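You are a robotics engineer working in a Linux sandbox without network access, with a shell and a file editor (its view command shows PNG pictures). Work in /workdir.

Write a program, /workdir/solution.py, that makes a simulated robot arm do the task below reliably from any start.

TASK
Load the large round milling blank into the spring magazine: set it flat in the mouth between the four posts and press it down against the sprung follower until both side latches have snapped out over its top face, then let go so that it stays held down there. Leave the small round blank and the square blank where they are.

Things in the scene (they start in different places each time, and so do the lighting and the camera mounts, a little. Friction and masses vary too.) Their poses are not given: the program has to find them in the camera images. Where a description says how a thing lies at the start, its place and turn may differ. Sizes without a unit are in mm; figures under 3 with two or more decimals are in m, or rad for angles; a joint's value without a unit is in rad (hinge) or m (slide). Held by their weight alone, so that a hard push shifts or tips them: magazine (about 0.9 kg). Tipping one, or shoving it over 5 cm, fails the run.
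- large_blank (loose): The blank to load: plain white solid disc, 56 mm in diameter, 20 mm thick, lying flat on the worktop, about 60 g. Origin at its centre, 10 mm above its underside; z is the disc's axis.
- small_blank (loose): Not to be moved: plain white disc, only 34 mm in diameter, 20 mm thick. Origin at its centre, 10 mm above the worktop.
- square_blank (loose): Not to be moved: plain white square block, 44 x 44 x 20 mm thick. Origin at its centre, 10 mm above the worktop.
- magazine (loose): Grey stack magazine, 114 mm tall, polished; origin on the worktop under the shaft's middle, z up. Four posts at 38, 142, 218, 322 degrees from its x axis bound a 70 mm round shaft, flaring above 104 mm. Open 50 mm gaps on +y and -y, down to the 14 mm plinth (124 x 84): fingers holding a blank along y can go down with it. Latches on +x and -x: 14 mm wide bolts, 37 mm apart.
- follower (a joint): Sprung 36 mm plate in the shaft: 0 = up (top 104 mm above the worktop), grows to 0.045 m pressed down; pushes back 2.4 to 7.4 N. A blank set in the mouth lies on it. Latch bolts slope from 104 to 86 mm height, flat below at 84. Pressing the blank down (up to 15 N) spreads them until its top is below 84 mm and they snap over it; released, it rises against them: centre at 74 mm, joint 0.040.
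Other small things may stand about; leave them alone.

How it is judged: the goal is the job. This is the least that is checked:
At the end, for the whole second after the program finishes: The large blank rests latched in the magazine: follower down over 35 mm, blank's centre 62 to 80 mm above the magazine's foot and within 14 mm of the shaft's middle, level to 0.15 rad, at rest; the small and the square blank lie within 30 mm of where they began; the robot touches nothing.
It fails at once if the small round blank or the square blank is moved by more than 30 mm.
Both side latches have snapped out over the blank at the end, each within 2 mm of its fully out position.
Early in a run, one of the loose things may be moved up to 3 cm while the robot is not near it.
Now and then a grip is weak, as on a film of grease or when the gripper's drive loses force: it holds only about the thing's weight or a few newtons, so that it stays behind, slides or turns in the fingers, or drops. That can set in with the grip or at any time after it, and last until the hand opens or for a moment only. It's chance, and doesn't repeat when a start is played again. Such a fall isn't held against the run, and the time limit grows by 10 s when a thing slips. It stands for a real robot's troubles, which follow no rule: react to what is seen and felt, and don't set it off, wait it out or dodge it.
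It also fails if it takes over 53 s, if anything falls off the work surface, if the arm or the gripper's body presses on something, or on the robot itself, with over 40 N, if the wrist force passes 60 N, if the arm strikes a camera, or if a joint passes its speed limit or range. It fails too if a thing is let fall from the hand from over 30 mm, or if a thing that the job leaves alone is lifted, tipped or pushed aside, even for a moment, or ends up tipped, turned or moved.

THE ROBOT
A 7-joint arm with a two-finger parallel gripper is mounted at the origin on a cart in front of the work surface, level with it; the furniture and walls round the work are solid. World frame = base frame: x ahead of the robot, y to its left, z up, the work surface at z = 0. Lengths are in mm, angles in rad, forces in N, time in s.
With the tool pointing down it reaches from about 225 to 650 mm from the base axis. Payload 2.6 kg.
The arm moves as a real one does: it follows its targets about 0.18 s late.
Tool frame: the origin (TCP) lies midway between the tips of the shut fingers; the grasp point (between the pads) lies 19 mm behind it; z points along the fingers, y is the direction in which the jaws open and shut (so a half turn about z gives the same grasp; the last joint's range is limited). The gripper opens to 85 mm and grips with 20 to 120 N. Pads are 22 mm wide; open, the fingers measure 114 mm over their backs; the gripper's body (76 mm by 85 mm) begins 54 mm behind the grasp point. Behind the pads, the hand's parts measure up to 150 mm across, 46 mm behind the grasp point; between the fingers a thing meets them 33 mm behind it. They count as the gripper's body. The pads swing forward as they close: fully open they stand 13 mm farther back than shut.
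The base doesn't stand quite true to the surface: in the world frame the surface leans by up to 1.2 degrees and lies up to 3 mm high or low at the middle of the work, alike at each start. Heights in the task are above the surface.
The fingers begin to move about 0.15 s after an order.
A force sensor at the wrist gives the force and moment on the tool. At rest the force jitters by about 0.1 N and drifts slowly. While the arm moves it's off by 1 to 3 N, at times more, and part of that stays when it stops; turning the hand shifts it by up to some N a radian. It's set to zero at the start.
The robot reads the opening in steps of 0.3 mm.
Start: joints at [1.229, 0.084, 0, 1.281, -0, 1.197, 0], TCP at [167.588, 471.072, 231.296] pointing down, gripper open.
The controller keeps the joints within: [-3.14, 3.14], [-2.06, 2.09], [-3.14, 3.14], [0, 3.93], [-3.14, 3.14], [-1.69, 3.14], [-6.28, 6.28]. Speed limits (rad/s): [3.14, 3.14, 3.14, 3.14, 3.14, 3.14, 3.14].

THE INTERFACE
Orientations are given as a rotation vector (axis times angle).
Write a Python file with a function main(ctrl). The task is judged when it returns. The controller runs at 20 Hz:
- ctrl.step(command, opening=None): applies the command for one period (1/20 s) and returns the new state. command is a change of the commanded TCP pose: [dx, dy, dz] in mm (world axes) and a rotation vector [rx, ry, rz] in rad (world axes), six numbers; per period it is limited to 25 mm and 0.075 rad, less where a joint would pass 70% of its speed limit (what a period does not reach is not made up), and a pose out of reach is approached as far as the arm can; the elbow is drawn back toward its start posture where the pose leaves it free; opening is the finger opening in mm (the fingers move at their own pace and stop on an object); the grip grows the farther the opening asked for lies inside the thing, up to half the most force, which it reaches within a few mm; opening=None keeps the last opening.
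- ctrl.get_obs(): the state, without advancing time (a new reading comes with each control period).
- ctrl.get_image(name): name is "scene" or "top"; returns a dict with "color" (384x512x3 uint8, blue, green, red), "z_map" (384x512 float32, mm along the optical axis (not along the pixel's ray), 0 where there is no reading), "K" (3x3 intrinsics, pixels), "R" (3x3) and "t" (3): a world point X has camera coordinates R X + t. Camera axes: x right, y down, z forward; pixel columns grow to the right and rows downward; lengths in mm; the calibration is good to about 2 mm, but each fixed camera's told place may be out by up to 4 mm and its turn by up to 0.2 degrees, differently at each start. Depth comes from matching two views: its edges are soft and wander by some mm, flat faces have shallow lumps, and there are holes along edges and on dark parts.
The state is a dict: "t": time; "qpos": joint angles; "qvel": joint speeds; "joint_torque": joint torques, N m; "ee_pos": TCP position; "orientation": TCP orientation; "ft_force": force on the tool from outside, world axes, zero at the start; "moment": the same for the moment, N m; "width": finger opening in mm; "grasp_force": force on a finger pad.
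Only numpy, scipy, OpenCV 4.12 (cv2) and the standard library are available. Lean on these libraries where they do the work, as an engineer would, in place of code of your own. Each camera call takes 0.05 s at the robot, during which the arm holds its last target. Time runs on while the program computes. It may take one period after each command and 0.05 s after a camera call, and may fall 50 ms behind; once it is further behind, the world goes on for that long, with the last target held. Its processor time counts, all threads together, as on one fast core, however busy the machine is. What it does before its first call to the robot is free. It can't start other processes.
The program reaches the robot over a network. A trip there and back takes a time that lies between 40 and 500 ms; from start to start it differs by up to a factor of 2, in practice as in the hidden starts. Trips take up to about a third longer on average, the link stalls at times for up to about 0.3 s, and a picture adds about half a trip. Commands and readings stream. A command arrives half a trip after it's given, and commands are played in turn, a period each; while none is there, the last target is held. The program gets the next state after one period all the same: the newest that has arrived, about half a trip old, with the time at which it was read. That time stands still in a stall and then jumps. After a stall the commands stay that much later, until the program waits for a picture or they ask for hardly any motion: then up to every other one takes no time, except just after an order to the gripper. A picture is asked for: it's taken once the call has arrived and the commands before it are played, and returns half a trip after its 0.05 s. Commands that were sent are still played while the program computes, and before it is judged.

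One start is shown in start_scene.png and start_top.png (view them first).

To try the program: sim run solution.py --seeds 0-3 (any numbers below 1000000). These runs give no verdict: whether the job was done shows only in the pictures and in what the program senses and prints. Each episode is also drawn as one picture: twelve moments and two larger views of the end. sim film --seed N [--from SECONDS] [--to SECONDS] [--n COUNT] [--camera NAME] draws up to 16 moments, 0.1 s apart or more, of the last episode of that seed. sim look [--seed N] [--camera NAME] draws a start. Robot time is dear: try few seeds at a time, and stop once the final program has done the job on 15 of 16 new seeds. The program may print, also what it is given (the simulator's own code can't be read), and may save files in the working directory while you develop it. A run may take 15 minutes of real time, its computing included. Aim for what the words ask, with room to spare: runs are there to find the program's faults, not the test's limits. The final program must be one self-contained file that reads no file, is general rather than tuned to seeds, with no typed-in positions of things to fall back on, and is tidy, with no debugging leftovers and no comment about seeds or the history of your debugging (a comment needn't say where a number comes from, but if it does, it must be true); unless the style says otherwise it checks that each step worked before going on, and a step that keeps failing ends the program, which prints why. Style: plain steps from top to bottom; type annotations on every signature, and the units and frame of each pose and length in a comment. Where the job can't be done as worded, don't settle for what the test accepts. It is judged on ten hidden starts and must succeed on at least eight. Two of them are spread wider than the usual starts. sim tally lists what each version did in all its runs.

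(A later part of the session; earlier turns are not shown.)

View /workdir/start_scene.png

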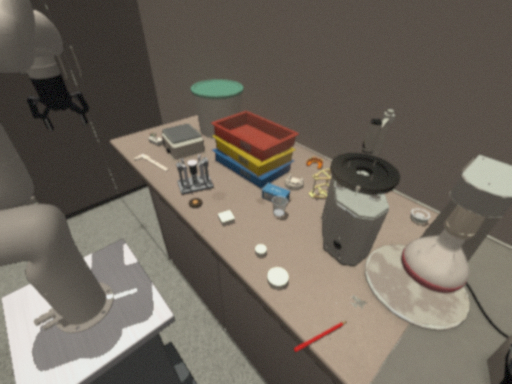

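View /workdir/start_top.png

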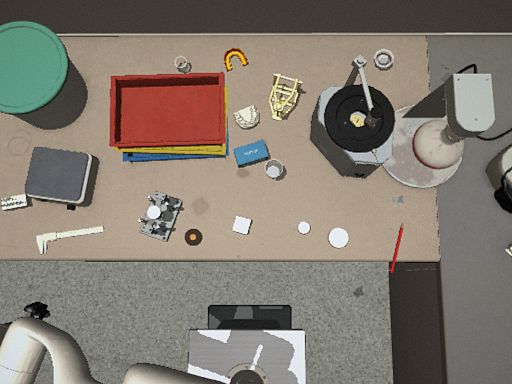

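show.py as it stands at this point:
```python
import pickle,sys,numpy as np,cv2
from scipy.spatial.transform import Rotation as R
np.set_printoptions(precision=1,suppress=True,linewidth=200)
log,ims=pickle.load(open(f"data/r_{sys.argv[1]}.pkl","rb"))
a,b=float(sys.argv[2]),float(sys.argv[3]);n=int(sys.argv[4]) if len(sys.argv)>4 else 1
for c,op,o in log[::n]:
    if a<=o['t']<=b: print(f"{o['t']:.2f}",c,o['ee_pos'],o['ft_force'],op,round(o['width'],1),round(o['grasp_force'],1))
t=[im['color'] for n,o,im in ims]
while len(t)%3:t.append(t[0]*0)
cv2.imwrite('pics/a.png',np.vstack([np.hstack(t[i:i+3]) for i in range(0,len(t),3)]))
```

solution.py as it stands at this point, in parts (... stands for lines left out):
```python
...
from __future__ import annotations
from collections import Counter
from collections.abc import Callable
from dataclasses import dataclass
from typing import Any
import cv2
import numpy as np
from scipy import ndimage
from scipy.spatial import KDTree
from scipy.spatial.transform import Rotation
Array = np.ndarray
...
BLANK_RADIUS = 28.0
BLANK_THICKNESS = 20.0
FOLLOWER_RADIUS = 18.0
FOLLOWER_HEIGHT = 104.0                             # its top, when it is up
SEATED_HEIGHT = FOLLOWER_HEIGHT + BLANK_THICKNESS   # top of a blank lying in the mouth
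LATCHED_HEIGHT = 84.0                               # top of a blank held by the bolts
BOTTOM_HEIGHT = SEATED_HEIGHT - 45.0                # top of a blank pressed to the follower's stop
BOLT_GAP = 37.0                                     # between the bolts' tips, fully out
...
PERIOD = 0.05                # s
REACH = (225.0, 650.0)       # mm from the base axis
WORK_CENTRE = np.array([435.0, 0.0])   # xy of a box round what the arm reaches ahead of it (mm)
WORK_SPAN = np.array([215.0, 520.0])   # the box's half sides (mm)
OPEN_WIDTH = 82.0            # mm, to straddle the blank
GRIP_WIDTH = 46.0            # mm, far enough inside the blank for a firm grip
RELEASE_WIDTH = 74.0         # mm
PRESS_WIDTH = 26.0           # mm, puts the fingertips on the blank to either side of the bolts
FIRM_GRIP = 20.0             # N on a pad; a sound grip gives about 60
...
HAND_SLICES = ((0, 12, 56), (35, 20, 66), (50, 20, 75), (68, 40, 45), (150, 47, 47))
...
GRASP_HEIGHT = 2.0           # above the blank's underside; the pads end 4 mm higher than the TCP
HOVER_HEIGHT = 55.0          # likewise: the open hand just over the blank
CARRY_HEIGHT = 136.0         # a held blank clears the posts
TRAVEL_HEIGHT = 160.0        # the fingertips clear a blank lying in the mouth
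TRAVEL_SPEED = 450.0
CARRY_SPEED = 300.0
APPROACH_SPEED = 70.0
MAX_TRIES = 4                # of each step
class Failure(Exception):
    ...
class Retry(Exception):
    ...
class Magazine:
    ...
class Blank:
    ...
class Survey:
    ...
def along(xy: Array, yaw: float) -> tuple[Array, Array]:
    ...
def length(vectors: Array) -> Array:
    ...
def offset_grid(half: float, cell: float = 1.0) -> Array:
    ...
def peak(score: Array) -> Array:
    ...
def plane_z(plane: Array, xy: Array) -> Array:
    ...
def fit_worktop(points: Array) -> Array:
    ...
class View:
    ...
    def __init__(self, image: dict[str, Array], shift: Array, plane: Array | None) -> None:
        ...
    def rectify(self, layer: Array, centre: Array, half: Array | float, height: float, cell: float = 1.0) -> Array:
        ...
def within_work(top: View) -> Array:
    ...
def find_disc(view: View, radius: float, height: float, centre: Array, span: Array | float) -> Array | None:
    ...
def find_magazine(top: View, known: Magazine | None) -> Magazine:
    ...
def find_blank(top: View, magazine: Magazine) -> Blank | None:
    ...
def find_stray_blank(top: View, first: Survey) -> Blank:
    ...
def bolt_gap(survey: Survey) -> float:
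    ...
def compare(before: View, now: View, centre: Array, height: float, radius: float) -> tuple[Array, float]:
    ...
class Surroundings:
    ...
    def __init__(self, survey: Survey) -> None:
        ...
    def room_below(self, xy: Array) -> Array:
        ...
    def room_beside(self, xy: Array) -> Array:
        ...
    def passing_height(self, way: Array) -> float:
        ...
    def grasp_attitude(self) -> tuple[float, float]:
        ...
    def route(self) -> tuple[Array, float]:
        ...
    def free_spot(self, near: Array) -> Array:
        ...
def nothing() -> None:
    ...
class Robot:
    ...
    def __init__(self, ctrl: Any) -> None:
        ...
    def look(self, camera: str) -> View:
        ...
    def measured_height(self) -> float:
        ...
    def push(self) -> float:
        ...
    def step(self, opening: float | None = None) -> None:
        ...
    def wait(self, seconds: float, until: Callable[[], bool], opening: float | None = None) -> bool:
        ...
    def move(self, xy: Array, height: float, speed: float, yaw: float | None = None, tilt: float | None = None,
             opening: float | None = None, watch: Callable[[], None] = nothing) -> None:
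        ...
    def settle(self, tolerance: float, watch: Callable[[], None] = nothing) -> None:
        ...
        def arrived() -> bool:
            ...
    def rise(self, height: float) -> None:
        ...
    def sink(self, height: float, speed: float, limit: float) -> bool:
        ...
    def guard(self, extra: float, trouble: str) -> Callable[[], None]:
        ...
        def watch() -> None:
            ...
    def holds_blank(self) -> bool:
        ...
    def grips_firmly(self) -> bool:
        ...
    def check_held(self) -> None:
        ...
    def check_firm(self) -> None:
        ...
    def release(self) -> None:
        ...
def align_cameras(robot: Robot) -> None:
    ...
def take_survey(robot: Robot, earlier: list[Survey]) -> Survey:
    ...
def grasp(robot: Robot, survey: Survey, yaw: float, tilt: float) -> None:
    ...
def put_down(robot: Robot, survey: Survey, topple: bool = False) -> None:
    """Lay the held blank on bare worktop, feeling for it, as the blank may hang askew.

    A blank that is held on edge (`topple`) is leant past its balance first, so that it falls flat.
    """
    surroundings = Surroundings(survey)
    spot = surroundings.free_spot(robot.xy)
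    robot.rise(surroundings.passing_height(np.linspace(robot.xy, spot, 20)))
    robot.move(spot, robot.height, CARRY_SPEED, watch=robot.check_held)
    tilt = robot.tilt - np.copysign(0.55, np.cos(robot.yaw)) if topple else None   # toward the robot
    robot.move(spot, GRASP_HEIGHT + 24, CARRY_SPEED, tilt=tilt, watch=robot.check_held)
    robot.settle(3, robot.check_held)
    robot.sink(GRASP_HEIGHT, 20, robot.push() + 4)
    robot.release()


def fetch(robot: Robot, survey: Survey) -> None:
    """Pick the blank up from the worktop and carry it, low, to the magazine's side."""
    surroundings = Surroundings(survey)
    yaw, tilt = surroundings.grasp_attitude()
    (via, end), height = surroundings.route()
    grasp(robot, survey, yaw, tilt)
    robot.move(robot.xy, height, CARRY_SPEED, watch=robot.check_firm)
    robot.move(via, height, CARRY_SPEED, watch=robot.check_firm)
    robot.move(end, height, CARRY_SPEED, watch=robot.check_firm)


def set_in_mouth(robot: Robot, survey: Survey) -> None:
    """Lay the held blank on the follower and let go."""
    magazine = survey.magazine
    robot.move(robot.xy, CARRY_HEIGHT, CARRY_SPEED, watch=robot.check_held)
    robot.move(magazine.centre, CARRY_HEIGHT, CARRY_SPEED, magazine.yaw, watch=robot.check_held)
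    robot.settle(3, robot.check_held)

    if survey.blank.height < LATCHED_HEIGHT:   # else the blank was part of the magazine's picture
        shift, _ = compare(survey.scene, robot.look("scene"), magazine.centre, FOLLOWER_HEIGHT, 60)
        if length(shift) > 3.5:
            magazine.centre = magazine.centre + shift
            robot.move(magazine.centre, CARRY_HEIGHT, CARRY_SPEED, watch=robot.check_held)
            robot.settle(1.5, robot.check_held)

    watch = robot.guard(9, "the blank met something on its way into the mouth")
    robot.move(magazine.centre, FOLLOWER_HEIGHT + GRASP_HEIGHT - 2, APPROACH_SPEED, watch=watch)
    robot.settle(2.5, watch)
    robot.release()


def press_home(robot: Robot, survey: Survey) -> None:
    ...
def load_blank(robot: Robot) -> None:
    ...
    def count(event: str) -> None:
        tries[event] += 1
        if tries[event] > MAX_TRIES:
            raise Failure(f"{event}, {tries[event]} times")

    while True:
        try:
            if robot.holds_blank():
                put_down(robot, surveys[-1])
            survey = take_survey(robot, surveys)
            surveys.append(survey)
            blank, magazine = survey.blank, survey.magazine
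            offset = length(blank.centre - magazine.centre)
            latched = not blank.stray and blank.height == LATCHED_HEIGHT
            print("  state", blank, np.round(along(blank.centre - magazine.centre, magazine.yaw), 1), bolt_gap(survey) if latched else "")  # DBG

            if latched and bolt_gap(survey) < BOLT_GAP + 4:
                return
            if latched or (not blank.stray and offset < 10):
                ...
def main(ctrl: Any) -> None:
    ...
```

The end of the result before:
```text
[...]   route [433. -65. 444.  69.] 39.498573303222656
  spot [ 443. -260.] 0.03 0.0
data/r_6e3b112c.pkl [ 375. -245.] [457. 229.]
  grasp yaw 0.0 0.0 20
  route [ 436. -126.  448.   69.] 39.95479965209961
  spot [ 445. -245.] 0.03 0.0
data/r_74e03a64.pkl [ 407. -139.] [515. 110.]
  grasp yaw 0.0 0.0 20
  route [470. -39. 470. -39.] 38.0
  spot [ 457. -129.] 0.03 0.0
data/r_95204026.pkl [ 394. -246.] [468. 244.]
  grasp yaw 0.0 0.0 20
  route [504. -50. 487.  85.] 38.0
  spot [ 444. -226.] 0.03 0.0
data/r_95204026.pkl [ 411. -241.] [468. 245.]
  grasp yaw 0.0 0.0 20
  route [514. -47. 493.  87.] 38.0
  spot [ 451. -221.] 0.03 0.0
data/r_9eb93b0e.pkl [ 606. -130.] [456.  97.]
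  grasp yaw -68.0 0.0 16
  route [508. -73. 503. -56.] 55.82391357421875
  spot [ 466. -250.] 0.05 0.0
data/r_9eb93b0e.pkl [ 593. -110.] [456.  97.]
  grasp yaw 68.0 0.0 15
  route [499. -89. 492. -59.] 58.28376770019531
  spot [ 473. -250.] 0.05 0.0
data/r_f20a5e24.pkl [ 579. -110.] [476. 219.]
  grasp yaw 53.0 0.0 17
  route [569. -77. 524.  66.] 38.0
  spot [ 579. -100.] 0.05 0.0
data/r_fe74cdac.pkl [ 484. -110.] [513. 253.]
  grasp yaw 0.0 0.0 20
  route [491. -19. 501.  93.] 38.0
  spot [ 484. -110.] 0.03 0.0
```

```bash
cd /workdir; cat > e3.py <<'E'
exec(open('ed.py').read())
rep("robot.move(end, height, CARRY_SPEED, watch=robot.check_firm)","robot.move(end, height, CARRY_SPEED, survey.magazine.yaw, watch=robot.check_firm)")
rep("robot.move(magazine.centre, CARRY_HEIGHT, CARRY_SPEED, magazine.yaw, watch=robot.check_held)","robot.move(magazine.centre, CARRY_HEIGHT, CARRY_SPEED, watch=robot.check_held)")
rep('''    robot.rise(surroundings.passing_height(np.linspace(robot.xy, spot, 20)))
''','''    sag = 20 if survey.blank.stray or robot.height > LATCHED_HEIGHT else 0   # mm that it may hang lower
    robot.rise(surroundings.passing_height(np.linspace(robot.xy, spot, 20)) + sag)
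''')
rep('''            latched = not blank.stray and blank.height == LATCHED_HEIGHT
''','''            latched = blank.height == LATCHED_HEIGHT
            centred = blank.height == SEATED_HEIGHT and offset < 10
            part_way = LATCHED_HEIGHT - 10 < blank.height < SEATED_HEIGHT - 10 and offset < 20 and blank.lean < 0.5
''')
rep("if latched or (not blank.stray and offset < 10):","if centred or part_way:")
open('solution.py','w').write(s)
E
python3 e3.py; cat solution.py wrap_tail.py > dev.py; sim run dev.py --seeds 5,11-13 > o1.txt; cat > flt.sh <<'E'
grep -v -E "^ +disc|^    \[|drawn|^ +mag |printed:" "$@"
E
sh flt.sh o1.txt
```

```text
seed 5: ran (28.42 s, 0.41 s of it while the program computed)
  peaks (forces smoothed over 0.04 s; joint_speed as a share of its limit): {'wrist_N': 18.08, 'joint_speed': 0.36}
      shift [1.5 1.  1.9]
      state Blank(centre=array([ 535., -219.]), height=20.0, lean=0.0, dip=0.0, stray=False) [ 156.7 -411.2] 
      grasp yaw -22.0 0.0 17
      route [561. -46. 513.  66.] 43.653297424316406
      compare [ 19 -14] 1640 4353.0
    5.0 s: the blank or a thing beside it has moved
      state Blank(centre=array([ 554., -233.]), height=20.0, lean=0.0, dip=0.0, stray=False) [ 169.9 -424.9] 
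      grasp yaw -22.0 -0.3 10
      route [412. -55. 428.  54.] 39.810874938964844
      compare [0 0] 0 4044.0
      compare [ 0 -1] 304 14345.0
      state Blank(centre=array([450.72123024, 214.56856849]), height=124.0, lean=0.0, dip=0.0, stray=False) [0.7 2.1] 
      pressed 82.9 13.548852924854277
      state Blank(centre=array([452.72123024, 215.56856849]), height=84.0, lean=0.0, dip=0.0, stray=False) [2.5 3.4] 36.0
    The blank is latched in the magazine.
    log 3ebf3d0a
seed 11: ran (27.68 s, 0.35 s of it while the program computed)
  peaks (forces smoothed over 0.04 s; joint_speed as a share of its limit): {'wrist_N': 20.75, 'joint_speed': 0.45}
      shift [1.  0.5 1. ]
      state Blank(centre=array([498., -68.]), height=20.0, lean=0.0, dip=0.0, stray=False) [ 134.3 -153.4] 
      grasp yaw 30.0 0.0 18
      route [491. -49. 482. -27.] 38.0
      compare [  4 -22] 2064 5433.0
    5.0 s: the blank or a thing beside it has moved
      state Blank(centre=array([503., -89.]), height=20.0, lean=0.0, dip=0.0, stray=False) [ 143.3 -173.4] 
      grasp yaw 30.0 0.0 18
      route [495. -68. 480. -28.] 38.97532653808594
      compare [0 1] 0 5600.0
      compare [ 0 -1] 221 13619.0
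      state Blank(centre=array([425.47806324, 119.80997683]), height=124.0, lean=0.0, dip=0.0, stray=False) [ 1.6 -1.6] 
      pressed 81.9 13.259522095973386
      state Blank(centre=array([427.47806324, 120.80997683]), height=84.0, lean=0.0, dip=0.0, stray=False) [3.2 0. ] 37.0
    The blank is latched in the magazine.
    log 6009dff8
seed 12: ran (27.68 s, 0.39 s of it while the program computed)
  peaks (forces smoothed over 0.04 s; joint_speed as a share of its limit): {'wrist_N': 17.25, 'joint_speed': 0.3}
      shift [ 0.  -2.  -1.2]
      state Blank(centre=array([ 531., -225.]), height=20.0, lean=0.0, dip=0.0, stray=False) [ 214.9 -360.2] 
      grasp yaw 0.0 -0.15 16
      route [546. -63. 493.  37.] 44.911582946777344
      compare [20  9] 1533 4925.0
    4.8 s: the blank or a thing beside it has moved
      state Blank(centre=array([ 551., -216.]), height=20.0, lean=0.0, dip=0.0, stray=False) [ 241.3 -339.6] 
      grasp yaw -15.0 -0.15 14
      route [538. -58. 490.  36.] 41.351661682128906
      compare [0 0] 0 4058.0
      compare [0 1] 212 14292.0
      state Blank(centre=array([418.26855938, 178.51661661]), height=124.0, lean=0.0, dip=0.0, stray=False) [1.  0.3] 
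      pressed 78.7 12.581396436935787
      state Blank(centre=array([420.26855938, 179.51661661]), height=84.0, lean=0.0, dip=0.0, stray=False) [2.6 1.8] 37.0
    The blank is latched in the magazine.
    log bc6d06ba
seed 13: ran (23.83 s, 0.2 s of it while the program computed)
  peaks (forces smoothed over 0.04 s; joint_speed as a share of its limit): {'wrist_N': 18.86, 'joint_speed': 0.27}
      shift [-1.5  0.  -1.5]
      state Blank(centre=array([ 454., -189.]), height=20.0, lean=0.0, dip=0.0, stray=False) [  81.5 -372. ] 
      grasp yaw 0.0 0.0 20
      route [485. -37. 467.  35.] 42.09471130371094
      compare [0 0] 0 4921.0
      compare [ 14 -20] 5520 14338.0
      state Blank(centre=array([444.61260294, 171.10687433]), height=124.0, lean=0.0, dip=0.0, stray=False) [0. 0.] 
      pressed 76.4 13.76392713166463
      state Blank(centre=array([446.61260294, 172.10687433]), height=84.0, lean=0.0, dip=0.0, stray=False) [1.8 1.4] 36.0
    The blank is latched in the magazine.
    log d0d79c8c
4 run
```

```bash
cd /workdir; cat > chk.py <<'E'
import pickle,sys,numpy as np
for tag in sys.argv[1:]:
    log,ims=pickle.load(open(f"data/r_{tag}.pkl","rb"))
    F=np.array([o['ft_force'] for c,op,o in log]);w=np.array([o['width'] for c,op,o in log]);g=np.array([o['grasp_force'] for c,op,o in log]);t=np.array([o['t'] for c,op,o in log])
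    from scipy.ndimage import median_filter
    d=np.linalg.norm(F-median_filter(F,(41,1),mode='nearest'),axis=1)
    m=w>30;i=np.argmax(d*m); held=(abs(w-55)<2.5)
    print(tag,'largest force step outside the press %.1f N at %.1f s'%(d[i],t[i]),'| open pad force %.1f'%g[w>70].max(),'| weak readings',(held&(g<20)).sum(),'| longest stall %.2f'%max(np.diff(np.flatnonzero(np.diff(t)>0))*.05))
E
python3 chk.py 3ebf3d0a 6009dff8 bc6d06ba d0d79c8c 9eb93b0e f20a5e24 95204026 fe74cdac 74e03a64
mk(){ cat solution.py wrap_tail.py > $1; cat >> $1; }
mk inj_a.py <<'E'
_set=set_in_mouth; _n=[0]
def set_in_mouth(robot,survey):
    _n[0]+=1
    if _n[0]>1: return _set(robot,survey)
    robot.move(robot.xy,CARRY_HEIGHT,CARRY_SPEED)
    c=survey.magazine.centre; d=(robot.xy-c)/length(robot.xy-c)
    robot.move(c+d*DIST,CARRY_HEIGHT,CARRY_SPEED); robot.settle(3)
    robot.wait(.5,lambda:False,60); robot.wait(.7,lambda:False,GRIP_WIDTH)
    raise Retry("INJECTED drop")
E
cp inj_a.py inj_b.py; echo "DIST=62" >> inj_a.py; echo "DIST=22" >> inj_b.py
mk inj_c.py <<'E'
_fetch=fetch; _n=[0]
def fetch(robot,survey):
    _n[0]+=1
    if _n[0]>1: return _fetch(robot,survey)
    yaw,tilt=Surroundings(survey).grasp_attitude()
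    p=survey.blank.centre+14.5*np.array([-np.sin(yaw),np.cos(yaw)])
    robot.move(p,160,TRAVEL_SPEED,yaw,0.,80); robot.move(p,40,300); robot.move(p,2,80); robot.wait(.8,lambda:False); robot.wait(.7,lambda:False,46)
    raise Retry("INJECTED flip")
E
for p in a:6 b:13 c:6; do sim run inj_${p%:*}.py --seeds ${p#*:} > o_${p%:*}.txt; sh flt.sh o_${p%:*}.txt; grep drawn o_${p%:*}.txt; cp data/r_$(grep -oP 'log \K\w+' o_${p%:*}.txt).pkl data/r_inj${p%:*}.pkl; done
```

```text
3ebf3d0a largest force step outside the press 16.7 N at 12.6 s | open pad force 0.0 | weak readings 2 | longest stall 0.10
6009dff8 largest force step outside the press 2.7 N at 8.9 s | open pad force 0.0 | weak readings 1 | longest stall 0.05
bc6d06ba largest force step outside the press 26.0 N at 12.2 s | open pad force 0.0 | weak readings 0 | longest stall 0.10
d0d79c8c largest force step outside the press 3.3 N at 6.5 s | open pad force 0.0 | weak readings 2 | longest stall 0.25
9eb93b0e largest force step outside the press 2.9 N at 2.4 s | open pad force 0.0 | weak readings 3 | longest stall 0.05
f20a5e24 largest force step outside the press 3.3 N at 7.4 s | open pad force 0.0 | weak readings 2 | longest stall 0.05
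95204026 largest force step outside the press 3.2 N at 14.0 s | open pad force 0.0 | weak readings 2 | longest stall 0.25
fe74cdac largest force step outside the press 3.2 N at 7.1 s | open pad force 0.0 | weak readings 1 | longest stall 0.25
74e03a64 largest force step outside the press 3.8 N at 6.4 s | open pad force 0.0 | weak readings 2 | longest stall 0.15
seed 6: ran (34.53 s, 0.31 s of it while the program computed)
  peaks (forces smoothed over 0.04 s; joint_speed as a share of its limit): {'wrist_N': 16.43, 'joint_speed': 0.46}
      shift [ 0.5  1.5 -0.6]
      state Blank(centre=array([ 408., -138.]), height=20.0, lean=0.0, dip=0.0, stray=False) [ -87.1 -257.9] 
      grasp yaw 0.0 0.0 20
      route [471. -38. 471. -38.] 38.0
      compare [0 1] 0 4845.0
    10.6 s: INJECTED drop
      state Blank(centre=array([497.,  31.]), height=20.0, lean=0.0, dip=0.0, stray=False) [-12.3 -81.9] 
      grasp yaw -82.0 0.15 11
      route [499.  39. 499.  39.] 90.65564727783203
      compare [-1  0] 0 5643.0
      compare [1 2] 392 14062.0
      state Blank(centre=array([515.88213404, 110.87532049]), height=124.0, lean=0.0, dip=0.0, stray=False) [ 1.1 -0.9] 
      pressed 78.4 12.329848961072011
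      state Blank(centre=array([517.88213404, 111.87532049]), height=84.0, lean=0.0, dip=0.0, stray=False) [3.  0.2] 36.0
    The blank is latched in the magazine.
    log 74e03a64
1 run
seed 6 drawn, picture: /workdir/pics/film_22_6.png
seed 13: ran (22.35 s, 0.2 s of it while the program computed)
  peaks (forces smoothed over 0.04 s; joint_speed as a share of its limit): {'wrist_N': 18.87, 'joint_speed': 0.27}
      shift [-1.5  0.  -1.5]
      state Blank(centre=array([ 454., -189.]), height=20.0, lean=0.0, dip=0.0, stray=False) [  81.5 -372. ] 
      grasp yaw 0.0 0.0 20
      route [485. -37. 467.  35.] 42.09471130371094
      compare [0 0] 0 4921.0
    11.7 s: INJECTED drop
      state Blank(centre=array([442.8255659 , 174.38465211]), height=124.0, lean=0.0, dip=0.0, stray=False) [-3.4  6.4] 
      pressed 76.4 13.532019181784348
      state Blank(centre=array([444.8255659 , 176.38465211]), height=84.0, lean=0.0, dip=0.0, stray=False) [-1.9  8.8] 38.0
    The blank is latched in the magazine.
    log d0d79c8c
1 run
seed 13 drawn, picture: /workdir/pics/film_23_13.png
seed 6: ran (40.25 s, 0.38 s of it while the program computed)
  peaks (forces smoothed over 0.04 s; joint_speed as a share of its limit): {'wrist_N': 29.35, 'joint_speed': 0.65}
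      shift [ 0.5  1.5 -0.6]
      state Blank(centre=array([ 408., -138.]), height=20.0, lean=0.0, dip=0.0, stray=False) [ -87.1 -257.9] 
      grasp yaw 0.0 0.0 20
    6.3 s: INJECTED flip
      stray 160 [ 402.3036418  -139.04130711] 47.45545196533203 (26.0, 51.0) 90.0
      state Blank(centre=array([ 402.3036418 , -139.04130711]), height=32.25545196533203, lean=1.5707963267948966, dip=1.5707963267948966, stray=True) [ -87.5 -260.8] 
      grasp yaw -74.0 0.0 16
      state Blank(centre=array([ 441., -105.]), height=20.0, lean=0.0, dip=0.0, stray=False) [ -50.1 -224.1] 
      grasp yaw 0.0 0.0 20
      route [448. -83. 464. -39.] 38.17742919921875
      compare [2 0] 0 4872.0
      compare [-1 -1] 108 13821.0
      state Blank(centre=array([514.37203571, 112.28346523]), height=124.0, lean=0.0, dip=0.0, stray=False) [-1.  -0.1] 
      pressed 78.3 13.20034282954027
      state Blank(centre=array([517.37203571, 112.28346523]), height=84.0, lean=0.0, dip=0.0, stray=False) [2.  0.2] 36.0
    The blank is latched in the magazine.
    log 74e03a64
1 run
seed 6 drawn, picture: /workdir/pics/film_24_6.png
```

```bash
cd /workdir; python3 show.py bc6d06ba 11.6 13.0; python3 show.py 3ebf3d0a 12 13.3; python3 chk.py inja injb injc;  python3 show.py injc 12 20 3
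```

View /workdir/pics/film_24_6.png

```text
11.64 [ 552.3 -216.9    7.7] [ 552.2 -216.9   11. ] [0.5 0.6 0. ] None 82.0 0.0
11.69 [ 552.3 -216.9    7.7] [ 552.1 -216.8    9.6] [ 0.3  0.9 -0.2] None 82.0 0.0
11.74 [ 552.3 -216.9    7.7] [ 552.1 -216.8    8.7] [ 0.1  1.  -0. ] None 82.0 0.0
11.79 [ 552.3 -216.9    7.7] [ 552.1 -216.8    8.1] [0.2 1.  0.1] 46.0 82.0 0.0
11.84 [ 552.3 -216.9    7.7] [ 552.2 -216.9    7.8] [0.2 0.6 0.1] 46.0 82.0 0.0
11.89 [ 552.3 -216.9    7.7] [ 552.2 -216.9    7.7] [0.4 0.8 0.1] 46.0 82.0 0.0
11.94 [ 552.3 -216.9    7.7] [ 552.2 -216.9    7.7] [0.4 0.8 0.3] 46.0 82.0 0.0
11.98 [ 552.3 -216.9    7.7] [ 552.3 -216.9    7.7] [0.5 0.7 0.2] 46.0 82.0 0.0
12.04 [ 552.3 -216.9    7.7] [ 552.3 -216.9    7.7] [0.5 0.7 0.2] 46.0 75.2 0.0
12.09 [ 552.3 -216.9    7.7] [ 552.3 -216.9    7.7] [0.5 0.8 0.1] 46.0 68.4 0.0
12.14 [ 552.3 -216.9    7.7] [ 552.3 -216.9    7.7] [0.4 0.7 0.2] 46.0 61.2 0.0
12.19 [ 552.3 -216.9    7.7] [ 552.4 -216.9    7.8] [-8.5  4.4 24. ] 46.0 54.1 52.8
12.24 [ 552.3 -216.9    8.9] [ 553.  -217.2    8.6] [ 0.7  0.5 -0.3] None 53.5 64.1
12.29 [ 552.3 -216.9   11.7] [ 552.7 -217.1    8.3] [-0.2  1.1  3.1] None 53.5 64.6
12.34 [ 552.3 -216.9   14.4] [ 552.7 -217.1    8.3] [0.4 0.7 1.4] None 53.5 64.6
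12.39 [ 552.3 -216.9   15.7] [ 552.6 -217.     8.3] [ 0.5  0.6 -0.5] None 53.5 64.4
12.44 [ 552.3 -216.9   15.7] [ 552.2 -216.9    8.6] [ 0.3  0.8 -1.2] None 53.5 64.4
12.49 [ 552.3 -216.9   15.7] [ 551.9 -216.8    9.7] [ 0.6  1.  -0.8] None 53.5 64.3
12.54 [ 552.3 -216.9   15.7] [ 551.9 -216.8   11.3] [ 0.5  0.9 -0.5] None 53.5 64.3
12.59 [ 552.3 -216.9   15.7] [ 552.1 -216.8   12.9] [ 0.1  1.3 -0.4] None 53.5 64.3
12.64 [ 552.3 -216.9   17. ] [ 552.2 -216.9   14.1] [ 0.3  0.9 -0.7] None 53.5 64.3
12.69 [ 552.3 -216.9   20.6] [ 552.3 -216.9   14.8] [ 0.2  0.9 -0.7] None 53.5 64.3
12.74 [ 552.3 -216.9   25.6] [ 552.2 -216.9   15.1] [ 0.2  1.  -0.7] None 53.5 64.3
12.79 [ 552.3 -216.9   31.3] [ 552.1 -216.8   15.4] [ 0.2  0.8 -1. ] None 53.5 64.3
12.83 [ 552.3 -216.9   37.1] [ 552.  -216.8   16. ] [ 0.3  0.9 -1.1] None 53.5 64.3
12.88 [ 552.3 -216.9   42.1] [ 551.8 -216.7   17.3] [ 0.5  1.  -0.9] None 53.5 64.3
12.88 [ 552.3 -216.9   45.7] [ 551.8 -216.7   17.3] [ 0.5  1.  -0.9] None 53.5 64.3
12.99 [ 552.3 -216.9   47. ] [ 551.6 -216.6   25.3] [ 0.7  1.  -1.6] None 53.5 64.3
12.03 [ 556.6 -234.7    6. ] [ 556.4 -234.6   11.5] [ 0.9 -0.7  0.5] None 82.0 0.0
12.08 [ 556.6 -234.7    6. ] [ 556.4 -234.6    9.7] [ 1.  -0.2 -0.2] None 82.0 0.0
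12.14 [ 556.6 -234.7    6. ] [ 556.4 -234.6    8. ] [ 0.9 -0.4  0.4] None 82.0 0.0
12.19 [ 556.6 -234.7    6. ] [ 556.4 -234.6    7. ] [ 1.1 -0.7  0.2] None 82.0 0.0
12.24 [ 556.6 -234.7    6. ] [ 556.4 -234.6    6.5] [ 1.  -0.6  0.3] 46.0 82.0 0.0
12.28 [ 556.6 -234.7    6. ] [ 556.4 -234.6    6.2] [ 1.1 -0.6  0. ] 46.0 82.0 0.0
12.34 [ 556.6 -234.7    6. ] [ 556.4 -234.6    6.1] [ 0.9 -0.6  0.2] 46.0 82.0 0.0
12.39 [ 556.6 -234.7    6. ] [ 556.5 -234.6    6. ] [ 1.  -0.7  0.2] 46.0 82.0 0.0
12.43 [ 556.6 -234.7    6. ] [ 556.5 -234.6    6. ] [ 0.8 -0.6  0.2] 46.0 82.0 0.0
12.49 [ 556.6 -234.7    6. ] [ 556.5 -234.7    6. ] [ 0.9 -0.6  0.3] 46.0 75.2 0.0
12.54 [ 556.6 -234.7    6. ] [ 556.5 -234.7    6. ] [ 1.  -0.6  0. ] 46.0 68.4 0.0
12.58 [ 556.6 -234.7    6. ] [ 556.5 -234.7    6. ] [ 0.9 -0.6  0.1] 46.0 62.5 0.0
12.63 [ 556.6 -234.7    6. ] [ 556.6 -234.7    6. ] [-5.6  1.6 15.3] 46.0 55.1 17.0
12.69 [ 556.6 -234.7    6. ] [ 557.2 -234.9    6.9] [ 1.2 -0.8 -0.2] 46.0 53.8 64.6
12.74 [ 556.6 -234.7    7.3] [ 557.  -234.8    6.6] [ 0.3 -0.3  2.5] None 53.8 65.1
12.78 [ 556.6 -234.7   10. ] [ 557.  -234.8    6.6] [ 0.7 -0.6  1.7] None 53.8 65.1
12.84 [ 556.6 -234.7   12.8] [ 557.  -234.8    6.6] [ 0.8 -0.5  1.2] None 53.8 65.1
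12.89 [ 556.6 -234.7   14. ] [ 556.8 -234.8    6.7] [ 1.1 -0.7 -0.3] None 53.8 64.8
12.94 [ 556.6 -234.7   14. ] [ 556.5 -234.6    7. ] [ 0.9 -0.7 -1. ] None 53.8 64.8
12.98 [ 556.6 -234.7   14. ] [ 556.2 -234.5    7.8] [ 0.4 -0.5 -0.9] None 53.8 64.8
13.03 [ 556.6 -234.7   14. ] [ 556.2 -234.5    9.4] [ 0.5 -0.7 -0.6] None 53.8 64.8
13.08 [ 556.6 -234.7   14. ] [ 556.3 -234.6   11.1] [ 1.1 -0.5 -0.2] None 53.8 64.8
13.14 [ 556.6 -234.7   15.7] [ 556.5 -234.6   12.5] [ 0.8 -0.5 -0.4] None 53.8 64.8
13.19 [ 556.6 -234.7   19.9] [ 556.5 -234.7   13.2] [ 0.8 -0.6 -0.6] None 53.8 64.8
13.23 [ 556.6 -234.7   25.8] [ 556.5 -234.7   13.5] [ 0.8 -0.6 -0.7] None 53.8 64.8
13.29 [ 556.6 -234.7   32.1] [ 556.4 -234.6   13.9] [ 0.8 -0.5 -0.9] None 53.8 64.8
inja largest force step outside the press 3.7 N at 6.4 s | open pad force 0.0 | weak readings 4 | longest stall 0.20
injb largest force step outside the press 3.3 N at 6.5 s | open pad force 0.0 | weak readings 2 | longest stall 0.15
injc largest force step outside the press 31.1 N at 16.5 s | open pad force 13.5 | weak readings 4 | longest stall 0.20
12.04 [ 402.4 -139.2   35.2] [ 402.5 -139.2   53.7] [-0.8 -3.   0.3] None 82.0 0.0
12.19 [ 402.4 -139.2   26.1] [ 402.5 -139.2   43.8] [-0.4 -3.   0.4] None 82.0 0.0
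12.34 [ 402.4 -139.2   19.6] [ 402.4 -139.2   33.9] [ 0.2 -3.4  0.3] None 82.0 0.0
12.49 [ 402.4 -139.2   17.2] [ 402.3 -139.2   25.3] [-0.2 -3.   0.1] None 82.0 0.0
12.64 [ 402.4 -139.2   17.2] [ 402.2 -139.1   19.6] [-0.3 -3.5  0.1] None 82.0 0.0
12.79 [ 402.4 -139.2   17.2] [ 402.2 -139.1   17.5] [-0.7 -3.2  0.1] 46.0 82.0 0.0
12.94 [ 402.4 -139.2   17.2] [ 402.3 -139.2   17.2] [-0.5 -3.1  0. ] 46.0 82.0 0.0
13.09 [ 402.4 -139.2   17.2] [ 402.4 -139.2   17.2] [-0.4 -3.1  0.1] 46.0 63.8 0.0
13.24 [ 402.4 -139.2   21.2] [ 403.2 -139.5   18.1] [-1.6 -3.   5.7] None 54.8 62.9
13.39 [ 402.4 -139.2   25.2] [ 402.9 -139.4   18.4] [-0.5 -3.1 -0.9] None 54.8 63.2
13.54 [ 402.4 -139.2   25.2] [ 402.2 -139.1   22.2] [-0.6 -2.9 -0.4] None 54.8 63.2
13.69 [ 402.4 -139.2   36.5] [ 402.4 -139.2   24.7] [-0.5 -3.3 -0.5] None 54.8 63.2
13.84 [ 402.4 -139.2   55.3] [ 401.9 -139.    27.4] [-0.3 -3.3 -0.6] None 54.1 65.3
13.99 [ 403.8 -138.9   60.9] [ 401.9 -139.    40.3] [-1.  -2.5 -0.9] None 54.1 65.3
14.14 [ 420.  -135.7   61. ] [ 402.8 -139.3   55.1] [-0.8 -3.1  0.6] None 54.1 65.3
14.29 [ 441.6 -131.3   61.1] [ 408.1 -138.3   60. ] [-1.4 -3.1  0.1] None 54.1 65.3
14.44 [ 452.4 -129.2   61.1] [ 424.4 -135.1   61. ] [-0.9 -2.1 -0.8] None 54.1 65.3
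14.59 [ 452.5 -129.8   58. ] [ 442.7 -131.2   61.2] [ 0.4 -2.8 -0.1] None 54.1 65.3
14.74 [ 452.7 -131.3   50.9] [ 450.9 -130.    60.5] [-0.1 -3.6 -0.1] None 54.1 65.4
14.89 [ 453.  -132.9   43.1] [ 452.  -131.8   56.2] [-0.8 -3.3  0.2] None 54.1 65.4
15.04 [ 453.2 -134.1   37.5] [ 451.4 -133.5   49. ] [-1.  -3.4  1.1] None 54.1 65.4
15.19 [ 453.3 -134.3   36.2] [ 451.3 -133.7   41.6] [ 0.  -2.7 -0.4] None 54.1 65.4
15.34 [ 453.3 -134.3   35.2] [ 452.2 -133.4   37. ] [-0.5 -3.   0.3] None 54.1 65.4
15.49 [ 453.3 -134.3   32.2] [ 453.  -133.6   36. ] [-0.5 -3.2  0.4] None 54.1 65.4
15.64 [ 453.3 -134.3   29.2] [ 453.2 -134.    34.4] [-0.6 -2.9  0.7] None 54.1 65.4
15.79 [ 453.3 -134.3   26.2] [ 453.1 -134.3   31.7] [-0.4 -3.3  0.9] None 54.1 65.4
15.94 [ 453.3 -134.3   23.2] [ 453.1 -134.3   28.8] [-0.8 -3.3  0.7] None 54.1 65.4
16.09 [ 453.3 -134.3   20.2] [ 453.1 -134.3   25.8] [-0.8 -2.8  0.8] None 54.1 65.4
16.24 [ 453.3 -134.3   17.2] [ 453.4 -134.3   23.2] [-3.6 -1.8 11.4] None 54.1 66.3
16.39 [ 453.3 -134.3   17.2] [ 454.9 -134.9   22.5] [-7.  -0.7 25.1] 74.0 54.1 67.5
16.53 [ 453.3 -134.3   17.2] [ 456.1 -134.9   21.8] [ 1.3 -3.1  2.8] 74.0 57.7 0.0
16.69 [ 453.3 -134.3   18.9] [ 453.5 -134.3   17.9] [-0.2 -3.3  0.8] None 73.9 0.0
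16.84 [ 453.3 -134.3   41.1] [ 453.2 -134.3   17.5] [-0.3 -3.2  0.9] None 73.9 0.0
16.99 [ 453.3 -134.3   79.4] [ 452.7 -134.4   24.3] [-0.8 -3.7 -0.1] None 73.9 0.0
17.05 [ 453.3 -134.3  121.7] [ 452.7 -134.5   31.8] [-1.1 -4.  -0. ] None 73.9 0.0
17.29 [ 453.3 -134.3  156. ] [ 454.3 -134.4   81.7] [-1.2 -3.   2.4] None 73.9 0.0
17.44 [ 453.3 -134.3  170.2] [ 453.3 -134.6  102.6] [-0.8 -3.  -0.6] None 73.9 0.0
17.59 [ 449.8 -129.5  169.9] [ 453.8 -134.7  135.6] [ 0.2 -3.4  1.4] None 73.9 0.0
17.74 [ 440.2 -116.   169.2] [ 454.2 -134.3  161.2] [-0.4 -3.4  2.2] None 73.9 0.0
17.89 [425.6 -95.7 168.2] [ 452.5 -132.2  169.1] [ 0.4 -3.7  1.6] None 73.9 0.0
18.04 [407.1 -70.1 166.9] [ 446.  -123.6  169.7] [ 0.4 -3.5  1.1] None 73.9 0.0
18.19 [386.  -41.2 165.5] [ 434.3 -107.7  168.9] [ 0.3 -4.2  1.2] None 73.9 0.0
18.34 [363.3 -10.5 164. ] [418.2 -85.5 167.9] [-0.8 -4.3  0. ] None 73.9 0.0
18.48 [340.5  20.  162.6] [399.9 -60.5 166.8] [ 0.2 -3.4  0.9] None 73.9 0.0
18.64 [318.8  48.7 161.3] [377.3 -29.6 165.3] [ 0.3 -3.2  0.9] None 73.9 0.0
18.79 [299.6  73.9 160.2] [355.    0.8 163.8] [-0.2 -2.   2.4] None 73.9 0.0
18.94 [284.2  93.9 159.3] [332.9  30.7 162.4] [-0.2 -2.1  0.8] None 73.9 0.0
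19.09 [274.  107.  158.8] [312.4  58.1 161.1] [-0.4 -2.2  1.1] None 73.9 0.0
19.23 [270.3 111.8 158.6] [295.5  80.  160.1] [-0.7 -1.9 -0.9] None 73.9 0.0
```

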